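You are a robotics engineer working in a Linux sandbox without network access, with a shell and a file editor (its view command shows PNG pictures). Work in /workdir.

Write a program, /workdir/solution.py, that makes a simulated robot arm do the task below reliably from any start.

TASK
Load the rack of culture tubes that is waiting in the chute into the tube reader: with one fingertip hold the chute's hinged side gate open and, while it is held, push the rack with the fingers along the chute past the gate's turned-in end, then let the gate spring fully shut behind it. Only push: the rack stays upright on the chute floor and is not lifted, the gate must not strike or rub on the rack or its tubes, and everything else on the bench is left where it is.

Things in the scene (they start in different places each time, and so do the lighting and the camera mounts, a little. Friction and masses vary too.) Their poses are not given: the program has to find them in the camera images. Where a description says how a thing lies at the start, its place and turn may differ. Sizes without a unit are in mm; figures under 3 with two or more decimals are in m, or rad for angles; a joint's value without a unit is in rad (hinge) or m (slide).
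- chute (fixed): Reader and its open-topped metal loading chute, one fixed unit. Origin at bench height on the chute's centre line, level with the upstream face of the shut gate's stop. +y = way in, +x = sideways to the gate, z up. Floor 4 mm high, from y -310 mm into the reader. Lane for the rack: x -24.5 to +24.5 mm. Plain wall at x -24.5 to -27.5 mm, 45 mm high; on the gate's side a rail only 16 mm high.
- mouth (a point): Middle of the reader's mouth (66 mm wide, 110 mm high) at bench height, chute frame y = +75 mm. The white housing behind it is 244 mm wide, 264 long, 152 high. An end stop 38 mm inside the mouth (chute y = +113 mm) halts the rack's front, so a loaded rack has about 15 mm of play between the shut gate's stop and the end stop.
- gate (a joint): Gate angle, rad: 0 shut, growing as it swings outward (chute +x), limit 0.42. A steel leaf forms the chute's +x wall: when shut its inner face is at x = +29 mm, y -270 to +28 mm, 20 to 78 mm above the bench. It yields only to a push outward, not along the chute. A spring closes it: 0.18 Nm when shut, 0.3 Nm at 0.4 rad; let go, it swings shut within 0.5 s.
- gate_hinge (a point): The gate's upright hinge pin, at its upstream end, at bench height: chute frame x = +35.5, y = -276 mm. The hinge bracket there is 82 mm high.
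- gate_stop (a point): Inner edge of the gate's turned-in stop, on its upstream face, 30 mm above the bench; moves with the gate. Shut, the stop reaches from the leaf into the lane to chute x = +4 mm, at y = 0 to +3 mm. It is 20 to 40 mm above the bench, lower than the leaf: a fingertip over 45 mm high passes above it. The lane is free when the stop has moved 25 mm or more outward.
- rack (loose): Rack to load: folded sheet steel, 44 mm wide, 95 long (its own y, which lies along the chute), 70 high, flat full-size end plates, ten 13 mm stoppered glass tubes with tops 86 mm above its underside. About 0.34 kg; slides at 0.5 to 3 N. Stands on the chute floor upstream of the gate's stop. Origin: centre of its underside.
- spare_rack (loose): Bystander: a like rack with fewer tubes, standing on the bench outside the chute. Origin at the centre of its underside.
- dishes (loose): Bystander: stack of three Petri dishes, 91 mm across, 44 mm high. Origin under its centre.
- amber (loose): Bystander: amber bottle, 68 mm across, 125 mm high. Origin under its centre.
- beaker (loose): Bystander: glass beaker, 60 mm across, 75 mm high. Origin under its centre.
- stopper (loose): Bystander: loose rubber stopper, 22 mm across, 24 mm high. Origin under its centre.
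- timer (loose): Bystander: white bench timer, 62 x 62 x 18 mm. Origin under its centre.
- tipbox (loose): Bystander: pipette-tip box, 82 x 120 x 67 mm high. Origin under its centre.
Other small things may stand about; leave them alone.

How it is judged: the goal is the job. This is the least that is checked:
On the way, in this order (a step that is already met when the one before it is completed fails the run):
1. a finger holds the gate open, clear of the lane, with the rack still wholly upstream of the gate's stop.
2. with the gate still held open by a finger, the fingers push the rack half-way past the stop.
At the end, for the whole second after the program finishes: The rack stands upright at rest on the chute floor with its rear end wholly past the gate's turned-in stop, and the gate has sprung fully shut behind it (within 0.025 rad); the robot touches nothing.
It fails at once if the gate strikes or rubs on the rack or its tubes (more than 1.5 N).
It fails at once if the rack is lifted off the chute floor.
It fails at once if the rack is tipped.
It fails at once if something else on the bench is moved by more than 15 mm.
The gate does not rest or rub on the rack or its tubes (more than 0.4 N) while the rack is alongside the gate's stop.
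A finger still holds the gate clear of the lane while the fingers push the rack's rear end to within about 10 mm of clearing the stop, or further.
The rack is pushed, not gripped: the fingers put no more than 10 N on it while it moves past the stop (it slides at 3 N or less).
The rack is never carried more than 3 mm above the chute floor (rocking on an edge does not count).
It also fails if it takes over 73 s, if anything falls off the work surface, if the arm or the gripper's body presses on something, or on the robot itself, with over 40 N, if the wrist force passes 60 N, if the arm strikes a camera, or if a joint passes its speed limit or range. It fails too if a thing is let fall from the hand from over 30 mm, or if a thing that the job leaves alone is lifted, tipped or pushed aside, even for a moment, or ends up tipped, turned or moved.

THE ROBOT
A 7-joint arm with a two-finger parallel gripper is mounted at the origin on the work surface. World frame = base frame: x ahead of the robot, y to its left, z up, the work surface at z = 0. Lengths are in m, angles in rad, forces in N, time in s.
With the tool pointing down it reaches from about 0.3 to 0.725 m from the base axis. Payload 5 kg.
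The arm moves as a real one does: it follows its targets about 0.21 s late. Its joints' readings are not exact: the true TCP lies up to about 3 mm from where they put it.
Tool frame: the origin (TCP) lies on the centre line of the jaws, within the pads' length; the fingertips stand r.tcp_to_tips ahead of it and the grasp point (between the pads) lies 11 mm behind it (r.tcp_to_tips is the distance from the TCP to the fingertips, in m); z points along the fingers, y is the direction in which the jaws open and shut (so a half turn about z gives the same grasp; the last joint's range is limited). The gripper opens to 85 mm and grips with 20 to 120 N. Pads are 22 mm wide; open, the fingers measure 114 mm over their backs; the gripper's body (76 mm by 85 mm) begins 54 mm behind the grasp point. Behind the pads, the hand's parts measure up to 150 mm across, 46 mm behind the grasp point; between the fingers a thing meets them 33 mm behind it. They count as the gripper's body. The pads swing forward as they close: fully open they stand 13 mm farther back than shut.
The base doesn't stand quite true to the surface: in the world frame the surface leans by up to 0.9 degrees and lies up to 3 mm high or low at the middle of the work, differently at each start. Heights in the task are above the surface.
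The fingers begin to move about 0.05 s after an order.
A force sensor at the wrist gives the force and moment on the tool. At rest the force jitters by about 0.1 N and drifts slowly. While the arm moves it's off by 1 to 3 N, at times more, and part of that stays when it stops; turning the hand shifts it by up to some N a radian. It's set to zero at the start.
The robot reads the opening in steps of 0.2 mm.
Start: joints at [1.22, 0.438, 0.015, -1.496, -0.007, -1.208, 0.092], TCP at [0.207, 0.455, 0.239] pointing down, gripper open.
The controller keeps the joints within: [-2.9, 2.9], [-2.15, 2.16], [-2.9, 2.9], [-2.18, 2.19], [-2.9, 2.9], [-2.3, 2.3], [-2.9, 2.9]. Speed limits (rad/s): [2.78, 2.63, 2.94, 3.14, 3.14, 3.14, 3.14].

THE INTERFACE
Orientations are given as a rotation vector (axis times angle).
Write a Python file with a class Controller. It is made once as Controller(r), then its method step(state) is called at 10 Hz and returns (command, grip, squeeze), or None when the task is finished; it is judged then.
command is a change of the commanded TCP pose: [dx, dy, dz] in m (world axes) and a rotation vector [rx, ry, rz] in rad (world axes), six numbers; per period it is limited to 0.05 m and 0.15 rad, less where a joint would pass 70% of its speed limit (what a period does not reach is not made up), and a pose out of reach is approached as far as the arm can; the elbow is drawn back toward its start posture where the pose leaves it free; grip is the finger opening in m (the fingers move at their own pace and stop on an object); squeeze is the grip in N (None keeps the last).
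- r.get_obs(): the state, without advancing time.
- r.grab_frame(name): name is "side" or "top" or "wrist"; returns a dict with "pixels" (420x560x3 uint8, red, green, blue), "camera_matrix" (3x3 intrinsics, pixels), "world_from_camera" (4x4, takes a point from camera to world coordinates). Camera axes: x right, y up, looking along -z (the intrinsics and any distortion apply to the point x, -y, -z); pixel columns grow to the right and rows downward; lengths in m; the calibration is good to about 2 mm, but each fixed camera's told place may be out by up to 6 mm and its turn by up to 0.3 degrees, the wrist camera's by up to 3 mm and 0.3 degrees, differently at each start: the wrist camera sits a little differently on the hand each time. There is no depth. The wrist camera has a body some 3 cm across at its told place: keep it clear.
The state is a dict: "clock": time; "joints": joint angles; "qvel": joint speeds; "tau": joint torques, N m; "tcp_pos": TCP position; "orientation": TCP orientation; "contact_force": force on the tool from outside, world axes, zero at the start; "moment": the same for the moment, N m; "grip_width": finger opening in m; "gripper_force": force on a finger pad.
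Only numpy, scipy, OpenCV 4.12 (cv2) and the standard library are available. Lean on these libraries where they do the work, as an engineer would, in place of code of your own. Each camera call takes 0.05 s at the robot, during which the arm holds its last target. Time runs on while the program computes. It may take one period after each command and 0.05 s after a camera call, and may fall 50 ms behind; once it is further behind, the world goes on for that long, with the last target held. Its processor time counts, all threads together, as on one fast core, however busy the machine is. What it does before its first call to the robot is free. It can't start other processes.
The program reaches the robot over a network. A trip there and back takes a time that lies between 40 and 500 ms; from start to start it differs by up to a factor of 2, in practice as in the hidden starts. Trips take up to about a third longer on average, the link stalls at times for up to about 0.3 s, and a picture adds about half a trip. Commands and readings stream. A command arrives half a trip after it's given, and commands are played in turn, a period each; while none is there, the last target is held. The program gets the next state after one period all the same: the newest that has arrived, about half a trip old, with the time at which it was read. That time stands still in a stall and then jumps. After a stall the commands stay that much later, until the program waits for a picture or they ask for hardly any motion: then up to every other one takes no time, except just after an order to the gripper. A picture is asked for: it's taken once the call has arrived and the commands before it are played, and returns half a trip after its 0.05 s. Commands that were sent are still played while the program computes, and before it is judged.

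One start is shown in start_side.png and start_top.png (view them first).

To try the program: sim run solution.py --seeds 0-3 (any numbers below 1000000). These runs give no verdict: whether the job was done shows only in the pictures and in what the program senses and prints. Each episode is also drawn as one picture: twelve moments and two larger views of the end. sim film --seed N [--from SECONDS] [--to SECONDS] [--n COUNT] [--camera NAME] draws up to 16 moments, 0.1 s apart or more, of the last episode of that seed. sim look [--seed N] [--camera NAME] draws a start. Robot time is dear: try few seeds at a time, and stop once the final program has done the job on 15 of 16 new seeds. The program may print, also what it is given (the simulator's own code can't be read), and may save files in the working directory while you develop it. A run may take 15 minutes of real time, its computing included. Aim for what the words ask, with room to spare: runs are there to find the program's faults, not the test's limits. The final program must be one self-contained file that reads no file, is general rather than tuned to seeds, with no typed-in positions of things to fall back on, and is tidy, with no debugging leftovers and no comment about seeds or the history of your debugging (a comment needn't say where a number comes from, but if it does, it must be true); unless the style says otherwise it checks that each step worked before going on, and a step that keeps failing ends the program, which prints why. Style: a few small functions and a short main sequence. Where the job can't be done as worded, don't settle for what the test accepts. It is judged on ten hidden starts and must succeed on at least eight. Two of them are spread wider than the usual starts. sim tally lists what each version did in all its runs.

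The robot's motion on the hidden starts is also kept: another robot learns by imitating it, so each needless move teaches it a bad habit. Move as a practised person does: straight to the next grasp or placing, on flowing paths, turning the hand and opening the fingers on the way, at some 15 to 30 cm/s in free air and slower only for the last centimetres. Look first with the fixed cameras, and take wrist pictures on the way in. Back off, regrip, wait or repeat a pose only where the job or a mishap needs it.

View /workdir/start_side.png

View /workdir/start_top.png

```bash
cd /workdir; ls -la; sim --help; sim run --help; sim look --help; sim film --help; nproc; python3 -V
```

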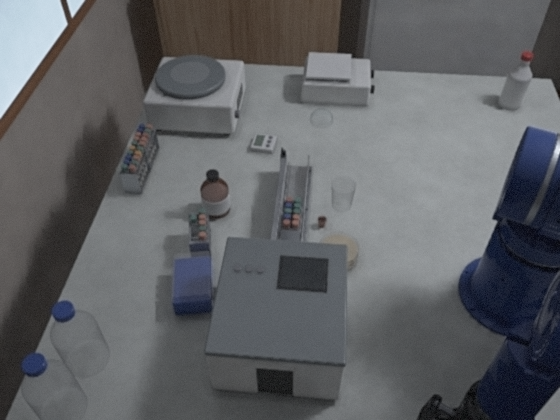

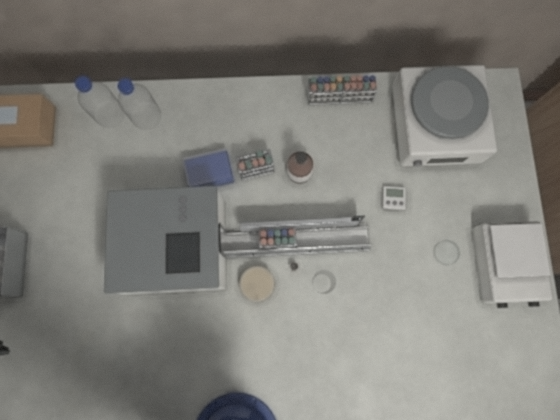

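```text
total 564
drwxr-xr-x  3 agent agent   4096 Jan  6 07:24 .
drwxr-xr-x 23 root  root    4096 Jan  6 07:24 ..
drwxr-xr-x  2 agent agent   4096 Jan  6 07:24 pics
-rw-r--r--  1 agent agent 306774 Jan  1  1970 start_side.png
-rw-r--r--  1 agent agent 255581 Jan  1  1970 start_top.png
usage: sim [-h] {run,look,film,tally} ...

positional arguments:
  {run,look,film,tally}

options:
  -h, --help            show this help message and exit
usage: sim run [-h] [--seeds SEEDS] [--film] program

positional arguments:
  program

options:
  -h, --help     show this help message and exit
  --seeds SEEDS
  --film
usage: sim look [-h] [--seed SEED] [--camera CAMERA]

options:
  -h, --help       show this help message and exit
  --seed SEED
  --camera CAMERA
usage: sim film [-h] [--seed SEED] [--from START] [--to STOP] [--n N]
                [--camera CAMERA]

options:
  -h, --help       show this help message and exit
  --seed SEED
  --from START
  --to STOP
  --n N
  --camera CAMERA
4
Python 3.13.15
```

```bash
cd /workdir; for s in 0 1 2 3; do sim look --seed $s; done; sim look --seed 0 --camera wrist; ls pics; python3 -c "import cv2,scipy,numpy;print(cv2.__version__,scipy.__version__,numpy.__version__)"; pip list 2>/dev/null
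```

```text
picture: /workdir/pics/look_1.png
picture: /workdir/pics/look_2.png
picture: /workdir/pics/look_3.png
picture: /workdir/pics/look_4.png
picture: /workdir/pics/look_5.png
look_1.png
look_2.png
look_3.png
look_4.png
look_5.png
4.12.0 1.16.1 2.3.5
```

View /workdir/pics/look_1.png

View /workdir/pics/look_2.png

View /workdir/pics/look_3.png

View /workdir/pics/look_5.png

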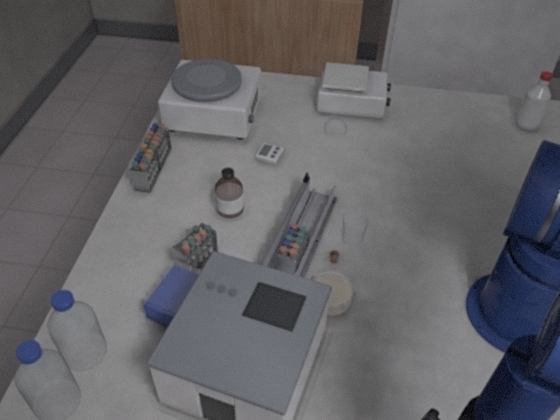

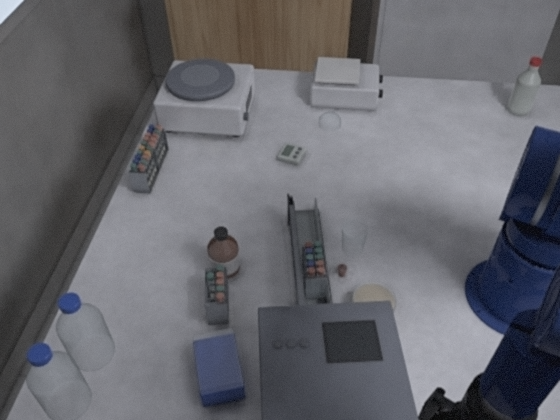

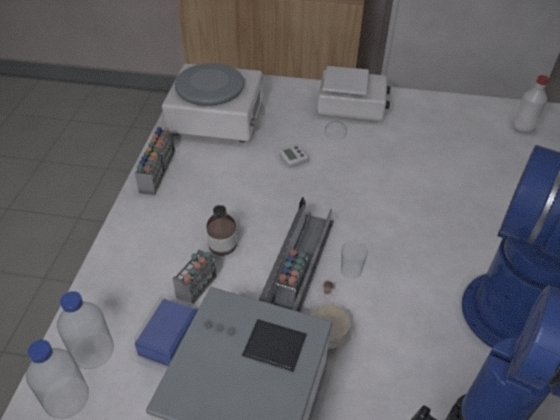

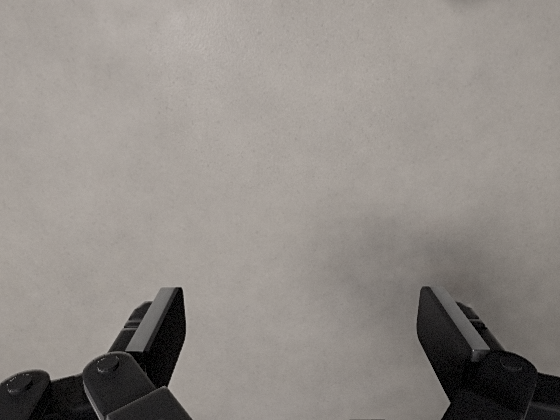

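```bash
mkdir -p /workdir/dev /workdir/data; cd /workdir; cat > dev/probe0.py <<'E'
import numpy as np, pickle
from scipy.spatial.transform import Rotation as R
np.set_printoptions(precision=4,suppress=True)
class Controller:
    def __init__(s,r):
        s.r=r
        print([a for a in dir(r) if not a.startswith('_')], r.tcp_to_tips)
    def step(s,st):
        print(st)
        d={n:s.r.grab_frame(n) for n in('top','side','wrist')}
        for n,f in d.items():
            print(n,{k:v for k,v in f.items() if k!='pixels'})
        T=np.eye(4);T[:3,:3]=R.from_rotvec(st['orientation']).as_matrix();T[:3,3]=st['tcp_pos']
        print(T);print(np.linalg.inv(T)@d['wrist']['world_from_camera'])
        print(s.r.get_obs()['clock'])
        d['st']=st
        pickle.dump(d,open('/workdir/data/p0.pkl','wb'))
        return None
E
sim run dev/probe0.py --seeds 0
```

```text
seed 0: ran (2.48 s)
  peaks (forces smoothed over 0.04 s; joint_speed as a share of its limit): {'wrist_N': 0.03, 'joint_speed': 0.0}
  printed:
    ['Unreachable', 'get_obs', 'grab_frame', 'tcp_to_tips'] 0.008
    {'clock': 0.0, 'joints': array([ 1.2203,  0.4381,  0.0151, -1.4968, -0.0067, -1.208 ,  0.0917]), 'qvel': array([-0.0007, -0.0003, -0.0009,  0.0001,  0.0006,  0.0003, -0.    ]), 'tau': array([ -0.0543, -52.7622,  -3.6073,  26.0151,  -1.1194,  -0.0303,
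             0.0052]), 'tcp_pos': array([0.2063, 0.455 , 0.2388]), 'orientation': array([ 2.64  ,  1.7017, -0.0018]), 'contact_force': array([0., 0., 0.]), 'moment': array([-0.0029, -0.0019, -0.0043]), 'gripper_force': 0.0, 'grip_width': 0.08547}
    top {'camera_matrix': array([[440.9512,   0.    , 283.788 ],
           [  0.    , 440.9512, 211.9789],
           [  0.    ,   0.    ,   1.    ]]), 'world_from_camera': array([[-0.0249,  0.9764, -0.2146,  0.2997],
           [-0.9996, -0.0266, -0.005 , -0.1582],
           [-0.0106,  0.2144,  0.9767,  1.169 ],
           [ 0.    ,  0.    ,  0.    ,  1.    ]])}
    side {'camera_matrix': array([[556.158 ,   0.    , 273.432 ],
           [  0.    , 556.158 , 213.7374],
           [  0.    ,   0.    ,   1.    ]]), 'world_from_camera': array([[-0.9865,  0.1272, -0.1033,  0.4109],
           [-0.1632, -0.7092,  0.6858,  0.7401],
           [ 0.014 ,  0.6934,  0.7204,  0.9856],
           [ 0.    ,  0.    ,  0.    ,  1.    ]])}
    wrist {'camera_matrix': array([[403.8542,   0.    , 284.4205],
           [  0.    , 403.8542, 204.6932],
           [  0.    ,   0.    ,   1.    ]]), 'world_from_camera': array([[ 0.9105,  0.3926,  0.1295,  0.2358],
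           [-0.4134,  0.8642,  0.2869,  0.5316],
           [ 0.0008, -0.3147,  0.9492,  0.3731],
           [ 0.    ,  0.    ,  0.    ,  1.    ]])}
    [[ 0.413   0.9108 -0.0006  0.2063]
     [ 0.9108 -0.413  -0.0012  0.455 ]
     [-0.0013 -0.     -1.      0.2388]
     [ 0.      0.      0.      1.    ]]
    [[-0.0005  0.9496  0.3135  0.0817]
     [ 1.      0.0007 -0.0006 -0.0047]
     [-0.0008  0.3135 -0.9496 -0.1345]
     [ 0.      0.      0.      1.    ]]
    1.05
1 run
```

```bash
cd /workdir; for s in 1 2 3 4 5 6 7 8 9; do sim look --seed $s --camera top; done; cat > dev/v.py <<'E'
import pickle,cv2,numpy as np
d=pickle.load(open('data/p0.pkl','rb'))
im=d['top']['pixels'][:,:,::-1]
cv2.imwrite('pics/a.png',cv2.resize(im[130:340,70:410],None,fx=4,fy=4,interpolation=cv2.INTER_CUBIC))
ims=[cv2.imread(f'pics/look_{i}.png') for i in range(6,15)]
cv2.imwrite('pics/b.png',np.vstack([np.hstack(ims[i:i+3]) for i in(0,3,6)]))
E
python3 dev/v.py
```

View /workdir/pics/a.png

View /workdir/pics/b.png

```text
picture: /workdir/pics/look_6.png
picture: /workdir/pics/look_7.png
picture: /workdir/pics/look_8.png
picture: /workdir/pics/look_9.png
picture: /workdir/pics/look_10.png
picture: /workdir/pics/look_11.png
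picture: /workdir/pics/look_12.png
picture: /workdir/pics/look_13.png
picture: /workdir/pics/look_14.png
```

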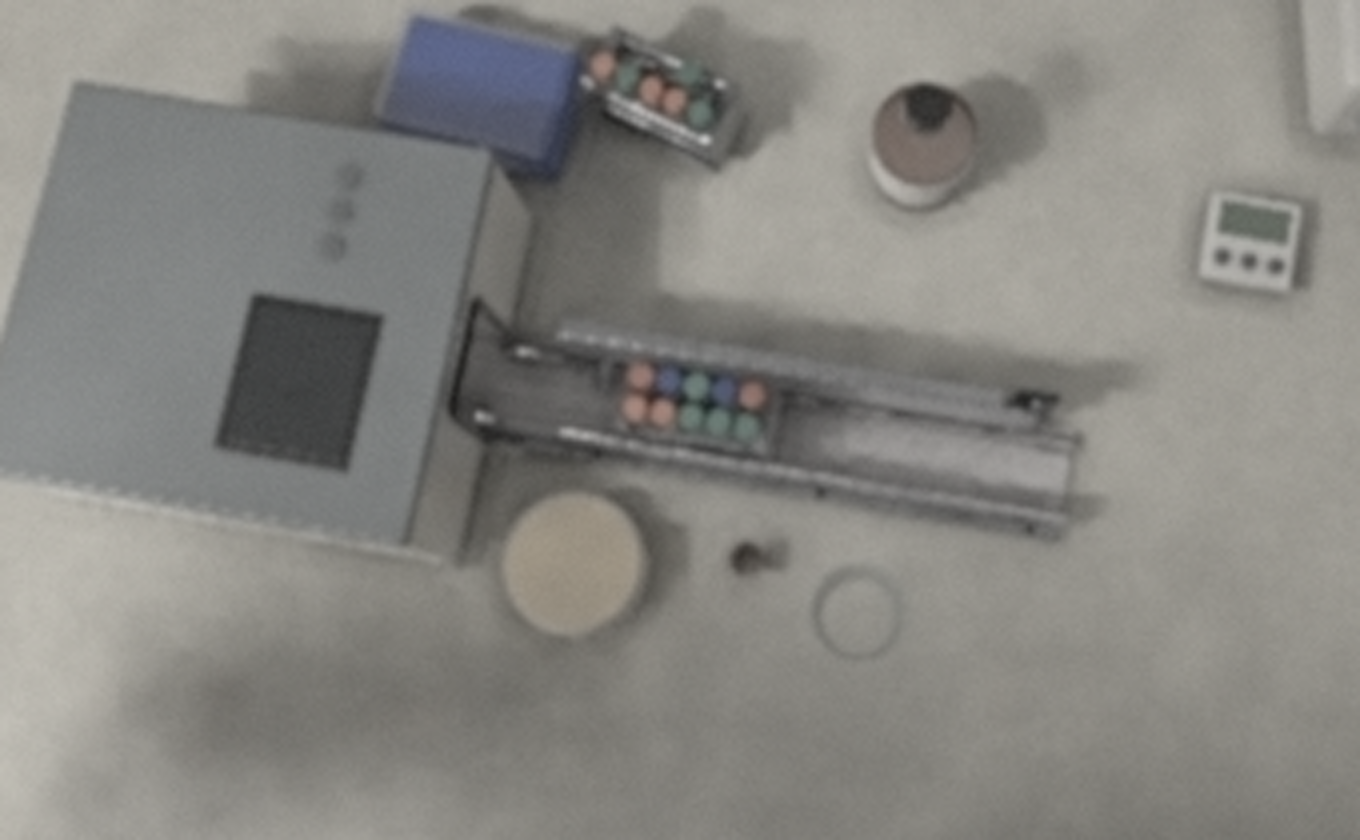

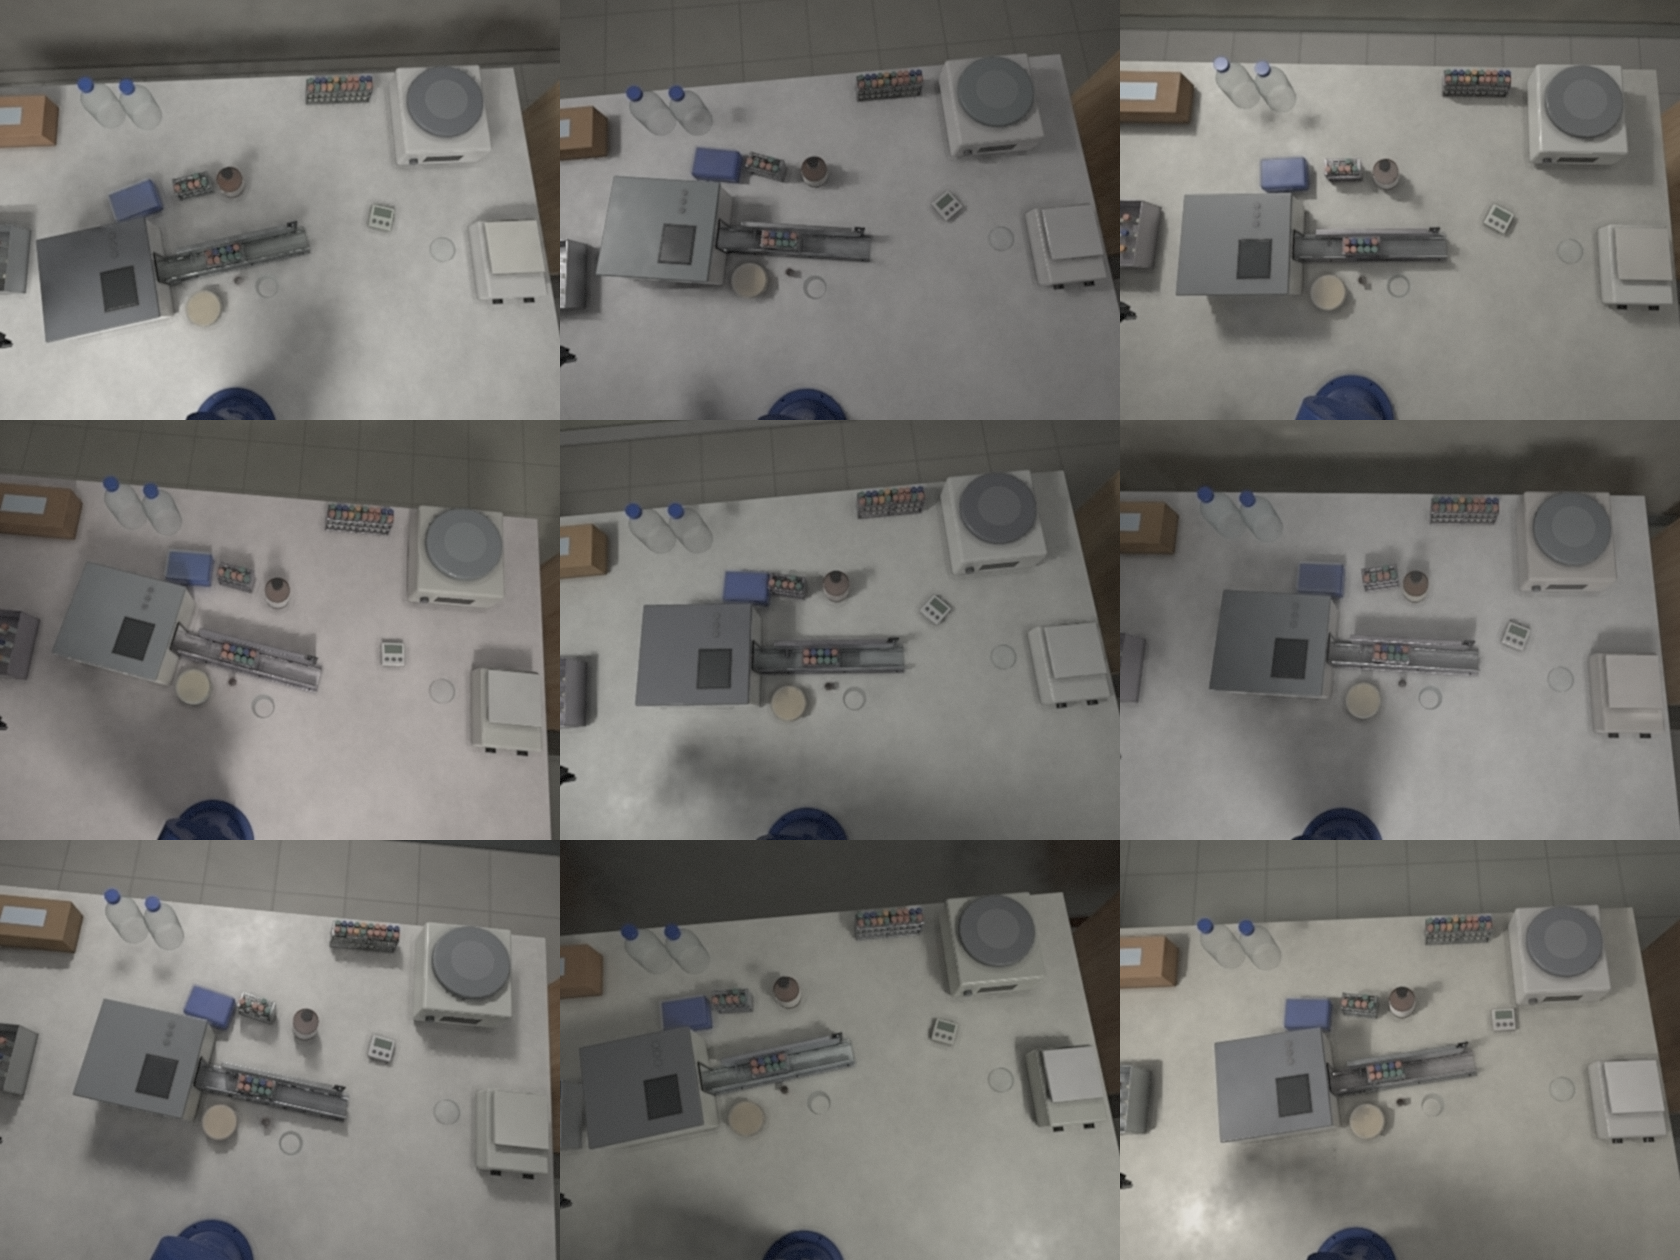

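```bash
cd /workdir; cat > dev/v.py <<'E'
import pickle,cv2,numpy as np
np.set_printoptions(precision=4,suppress=True)
d=pickle.load(open('data/p0.pkl','rb'))
f=d['top']
def bp(u,v,z):
    K=f['camera_matrix'];T=f['world_from_camera']
    r=T[:3,:3]@(np.linalg.solve(K,[u,v,1])*[1,-1,-1]);return T[:3,3]+r*(z-T[2,3])/r[2]
def P(u,v,z):return bp(70+(u+.5)/4-.5,130+(v+.5)/4-.5,z)
a,b,c=P(75,83,.152),P(492,150,.152),P(410,545,.152)
print(a,b,c,np.linalg.norm(a-b),np.linalg.norm(b-c))
ey=(a-b)/np.linalg.norm(a-b);ex=np.array([ey[1],-ey[0],0]);o=(b+c)/2-ey*.075;o[2]=0
print(o,np.arctan2(ex[1],ex[0]))
for n,p in dict(s1=(254,294,.153),s2=(384,315,.153),s3=(347,470,.153),s4=(217,447,.153),hinge=(1035,400,.082),t1=(640,376,.09),t2=(636,408,.09),t3=(752,394,.09),t4=(747,426,.09)).items():
    q=P(*p)-o;print(n,q@ex,q@ey)
E
python3 dev/v.py
```

```text
[0.6905 0.3213 0.152 ] [0.6403 0.0648 0.152 ] [0.4029 0.1075 0.152 ] 0.2614379572372107 0.24114558018500745
[0.5072 0.0125 0.    ] -0.19341648077683776
s1 0.009234308567007665 0.19752388092211945
s2 0.009546379821192144 0.11818847476311792
s3 -0.08426266702132534 0.11871556512193861
s4 -0.08373996786320959 0.1968446886876549
hinge 0.036408964751852804 -0.2736338624343702
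t1 0.009109266002889008 -0.028278326611531065
t2 -0.011159597927947922 -0.029743475631774718
t3 0.009481645971788783 -0.09925282681077864
t4 -0.010832884806334387 -0.09982479183741735
```

```bash
cd /workdir; cat > dev/common.py <<'E'
import numpy as np, cv2
from scipy.spatial.transform import Rotation as R
def pose(p, rot):
    T=np.eye(4);T[:3,:3]=rot.as_matrix();T[:3,3]=p;return T
def apply(T,p): return np.asarray(p,float)@T[:3,:3].T+T[:3,3]
def project(f,p):
    q=apply(np.linalg.inv(f['world_from_camera']),p)*[1,-1,-1]@f['camera_matrix'].T
    return q[...,:2]/q[...,2:]
def plane_view(f,T,x0,y0,z,nx,ny,res):
    g=np.stack(np.meshgrid(x0+res*np.arange(nx),y0+res*np.arange(ny),[z]),-1)[:,:,0]
    return cv2.remap(f['pixels'],project(f,apply(T,g)).astype(np.float32),None,cv2.INTER_LINEAR,borderMode=cv2.BORDER_REPLICATE)
def rect(x0,x1,y0,y1,z):
    c=[(x0,y0,z),(x1,y0,z),(x1,y1,z),(x0,y1,z)];return [(c[i-1],c[i]) for i in range(4)]
def field(g,soft):
    g=cv2.GaussianBlur(g,(0,0),1.0)
    z=cv2.Sobel(g,cv2.CV_32F,1,0)+1j*cv2.Sobel(g,cv2.CV_32F,0,1)
    z=z*z/(abs(z)**2+soft**2)
    return np.dstack([z.real,z.imag]).astype(np.float32)
def coarse(f):
    res=.005;x0,y0=.15,-.45
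    g=plane_view(f,np.eye(4),x0,y0,.152,160,220,res).astype(np.float32).mean(2)
    F=field(np.log(g+10),.3)
    best=[]
    for yaw in np.radians(np.arange(-60,61,3)):
        rot=R.from_euler('z',yaw);t=np.zeros((81,81),np.uint8)
        for e,c in((rect(-.121,.121,.076,.338,0),120),(rect(-.084,.0095,.118,.197,0),0)):
            p=rot.apply(np.array([a for a,b in e])-[0,.207,0])[:,:2]/res+40
            cv2.fillPoly(t,[np.round(p*16).astype(np.int32)],c,cv2.LINE_AA,4)
        s=cv2.matchTemplate(F,field(t.astype(np.float32),100),cv2.TM_CCORR)
        _,m,_,l=cv2.minMaxLoc(s)
        best.append((m,yaw,np.array([x0+res*(l[0]+40),y0+res*(l[1]+40),0])-rot.apply([0,.207,0])))
    m,yaw,o=max(best,key=lambda b:b[0])
    return pose(o,R.from_euler('z',yaw)),m,[int(b[0]) for b in best]
E
cat > dev/t.py <<'E'
import sys;sys.path.insert(0,'dev')
from common import *;import pickle,time
f=pickle.load(open('data/p0.pkl','rb'))['top']
for i in [None]+list(range(6,15)):
    if i:f['pixels']=cv2.imread(f'pics/look_{i}.png')
    t=time.time();T,m,b=coarse(f);print(T[:2,3],np.degrees(np.arctan2(T[1,0],T[0,0])),m,np.median(b),time.time()-t)
E
python3 dev/t.py
cat dev/common.py > dev/probe1.py; cat >> dev/probe1.py <<'E'
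import pickle,time,os
class Controller:
    def __init__(s,r): s.r=r;s.g=s.run()
    def step(s,st):
        s.st=st;return next(s.g,None)
    def move(s,T,dur,w):
        A=s.cmd.copy();n=int(dur*10);rv=R.from_matrix(T[:3,:3]@A[:3,:3].T).as_rotvec();dp=T[:3,3]-A[:3,3]
        u=np.linspace(0,1,n+1);u=u*u*(3-2*u)
        for d in np.diff(u): yield np.r_[dp*d,rv*d],w,20
        s.cmd=T
    def run(s):
        s.cmd=pose(s.st['tcp_pos'],R.from_rotvec(s.st['orientation']))
        d={'top':s.r.grab_frame('top'),'side':s.r.grab_frame('side'),'w':[]}
        C,m,_=coarse(d['top']);d['C']=C
        def tool(x,y,z,tilt=12):
            rot=R.from_euler('x',tilt,degrees=True)*R.from_matrix([[0,1,0],[1,0,0],[0,0,-1]])
            return C@pose(np.array([x,y,z])-rot.apply([0,0,.008]),rot)
        for p,dur,w in(((0,-.06,.19),3.5,.0),((0,-.11,.13),1,.0),((0,-.17,.11),1,.0),((0.03,-.02,.11),1.5,.045),((-0.06,-.1,.13),1.5,.02)):
            yield from s.move(tool(*p),dur,w)
            f0=s.r.grab_frame('wrist')
            for i in range(6): yield np.zeros(6),w,20
            f=s.r.grab_frame('wrist');st=s.r.get_obs()
            print(st['clock'],st['tcp_pos']-s.cmd[:3,3],st['contact_force'],st['grip_width'],st['joints'],f0['world_from_camera'][:3,3]-f['world_from_camera'][:3,3])
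            d['w'].append((f0,f,st))
        n=len([x for x in os.listdir('/workdir/data') if x.startswith('p1')])
        pickle.dump(d,open(f'/workdir/data/p1_{n}.pkl','wb'))
E
```

```text
[0.50696228 0.01252345] -12.0 476.1455078125 135.0 0.3121938705444336
[0.42803772 0.07752345] 12.0 510.8841552734375 115.0 0.25598573684692383
[0.48416646 0.07828369] -3.0000000000000004 432.5255126953125 136.0 0.2756204605102539
[0.46  0.038] 0.0 479.247802734375 121.0 0.3152780532836914
[0.50603348 0.0431313 ] -18.0 307.2674560546875 111.0 0.2831871509552002
[ 0.485 -0.007] 0.0 554.7623901367188 132.0 0.2644021511077881
[ 0.48836261 -0.04586603] -6.000000000000001 444.9359130859375 95.0 0.2961692810058594
[ 0.46642446 -0.01494665] -15.000000000000002 488.4222717285156 131.0 0.26755309104919434
[0.49238193 0.12054851] 9.0 438.9410400390625 118.0 0.26608705520629883
[ 0.48738193 -0.04445149] 9.0 392.50469970703125 112.0 0.29451942443847656
```

```bash
cd /workdir; sim run dev/probe1.py --seeds 0; python3 - <<'E'
import pickle,cv2,numpy as np
d=pickle.load(open('data/p1_0.pkl','rb'))
ims=[w[1]['pixels'][:,:,::-1] for w in d['w']]+[d['w'][0][0]['pixels'][:,:,::-1]]
cv2.imwrite('pics/b.png',np.vstack([np.hstack(ims[i:i+3]) for i in(0,3)]))
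E
```

View /workdir/pics/b.png

```text
seed 0: ran (17.82 s)
  peaks (forces smoothed over 0.04 s; joint_speed as a share of its limit): {'wrist_N': 0.65, 'joint_speed': 0.29}
  printed:
    5.625 [-0.00088819  0.00069354 -0.0015422 ] [-0.51000833  0.27917142 -0.05927749] 0.0 [-0.13592212  0.49135626 -0.03681908 -1.53924528  0.25400432 -1.12245217
     -1.64165439] [-0.00462334  0.00524676  0.00303202]
    8.0833 [-0.00035692  0.00078807 -0.00110369] [-0.0902413   0.25785879  0.25244962] 0.0 [-0.27221657  0.56109993  0.01468145 -1.61572597  0.24381532 -0.99262619
     -1.75690873] [0.00091373 0.00409336 0.00712357]
    10.5083 [ 0.00152279 -0.00017895  0.00021434] [-0.26201226  0.17398107  0.26012824] 0.0 [-0.41358365  0.60197122  0.04931291 -1.60382279  0.21735463 -0.98094047
     -1.85945642] [0.00028786 0.00714619 0.00222738]
    13.425 [0.00058916 0.00094114 0.00046013] [-0.40193643  0.09498022  0.29991597] 0.045045 [-0.14857162  0.61535548  0.09615415 -1.57034027  0.19062699 -0.93729697
     -1.54435912] [-3.98007751e-03 -8.51250278e-03 -9.36966541e-05]
    16.4 [-0.00012405 -0.00061689  0.00053282] [-0.52671099  0.11385978  0.2081789 ] 0.019965 [-0.26616984  0.44095212  0.02272929 -1.81836296  0.25624273 -0.90544743
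     -1.76529161] [ 0.0064625   0.00392247 -0.00101254]
seed 0 drawn, picture: /workdir/pics/film_2_0.png
1 run
```

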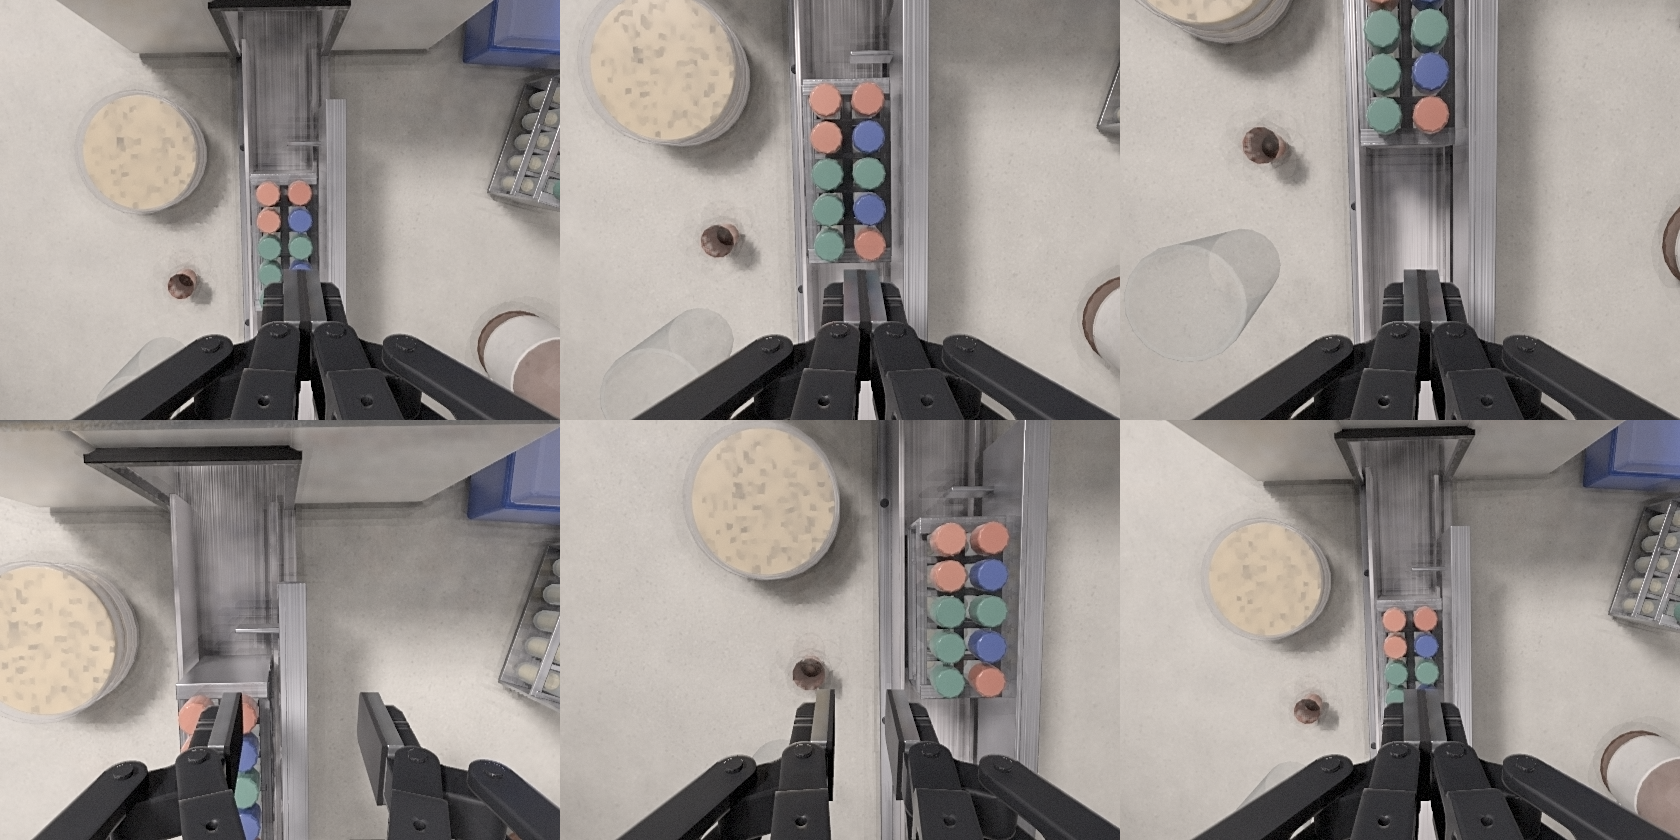

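```bash
cd /workdir; cat > dev/v.py <<'E'
import sys;sys.path.insert(0,'dev')
from common import *;import pickle
d=pickle.load(open('data/p1_0.pkl','rb'))
def crop(f,u0,u1,v0,v1,k): return cv2.resize(f['pixels'][v0:v1,u0:u1,::-1],None,fx=k,fy=k,interpolation=cv2.INTER_CUBIC)
w=d['w']
cv2.imwrite('pics/a.png',np.hstack([crop(w[0][0],190,390,0,300,4),crop(w[3][1],70,320,0,300,4)]))
cv2.imwrite('pics/b.png',np.hstack([crop(w[1][1],210,390,0,360,3),crop(w[2][1],210,390,0,360,3),crop(w[4][1],250,500,0,360,3)]))
E
python3 dev/v.py
```

View /workdir/pics/a.png

View /workdir/pics/b.png

View /workdir/pics/film_2_0.png

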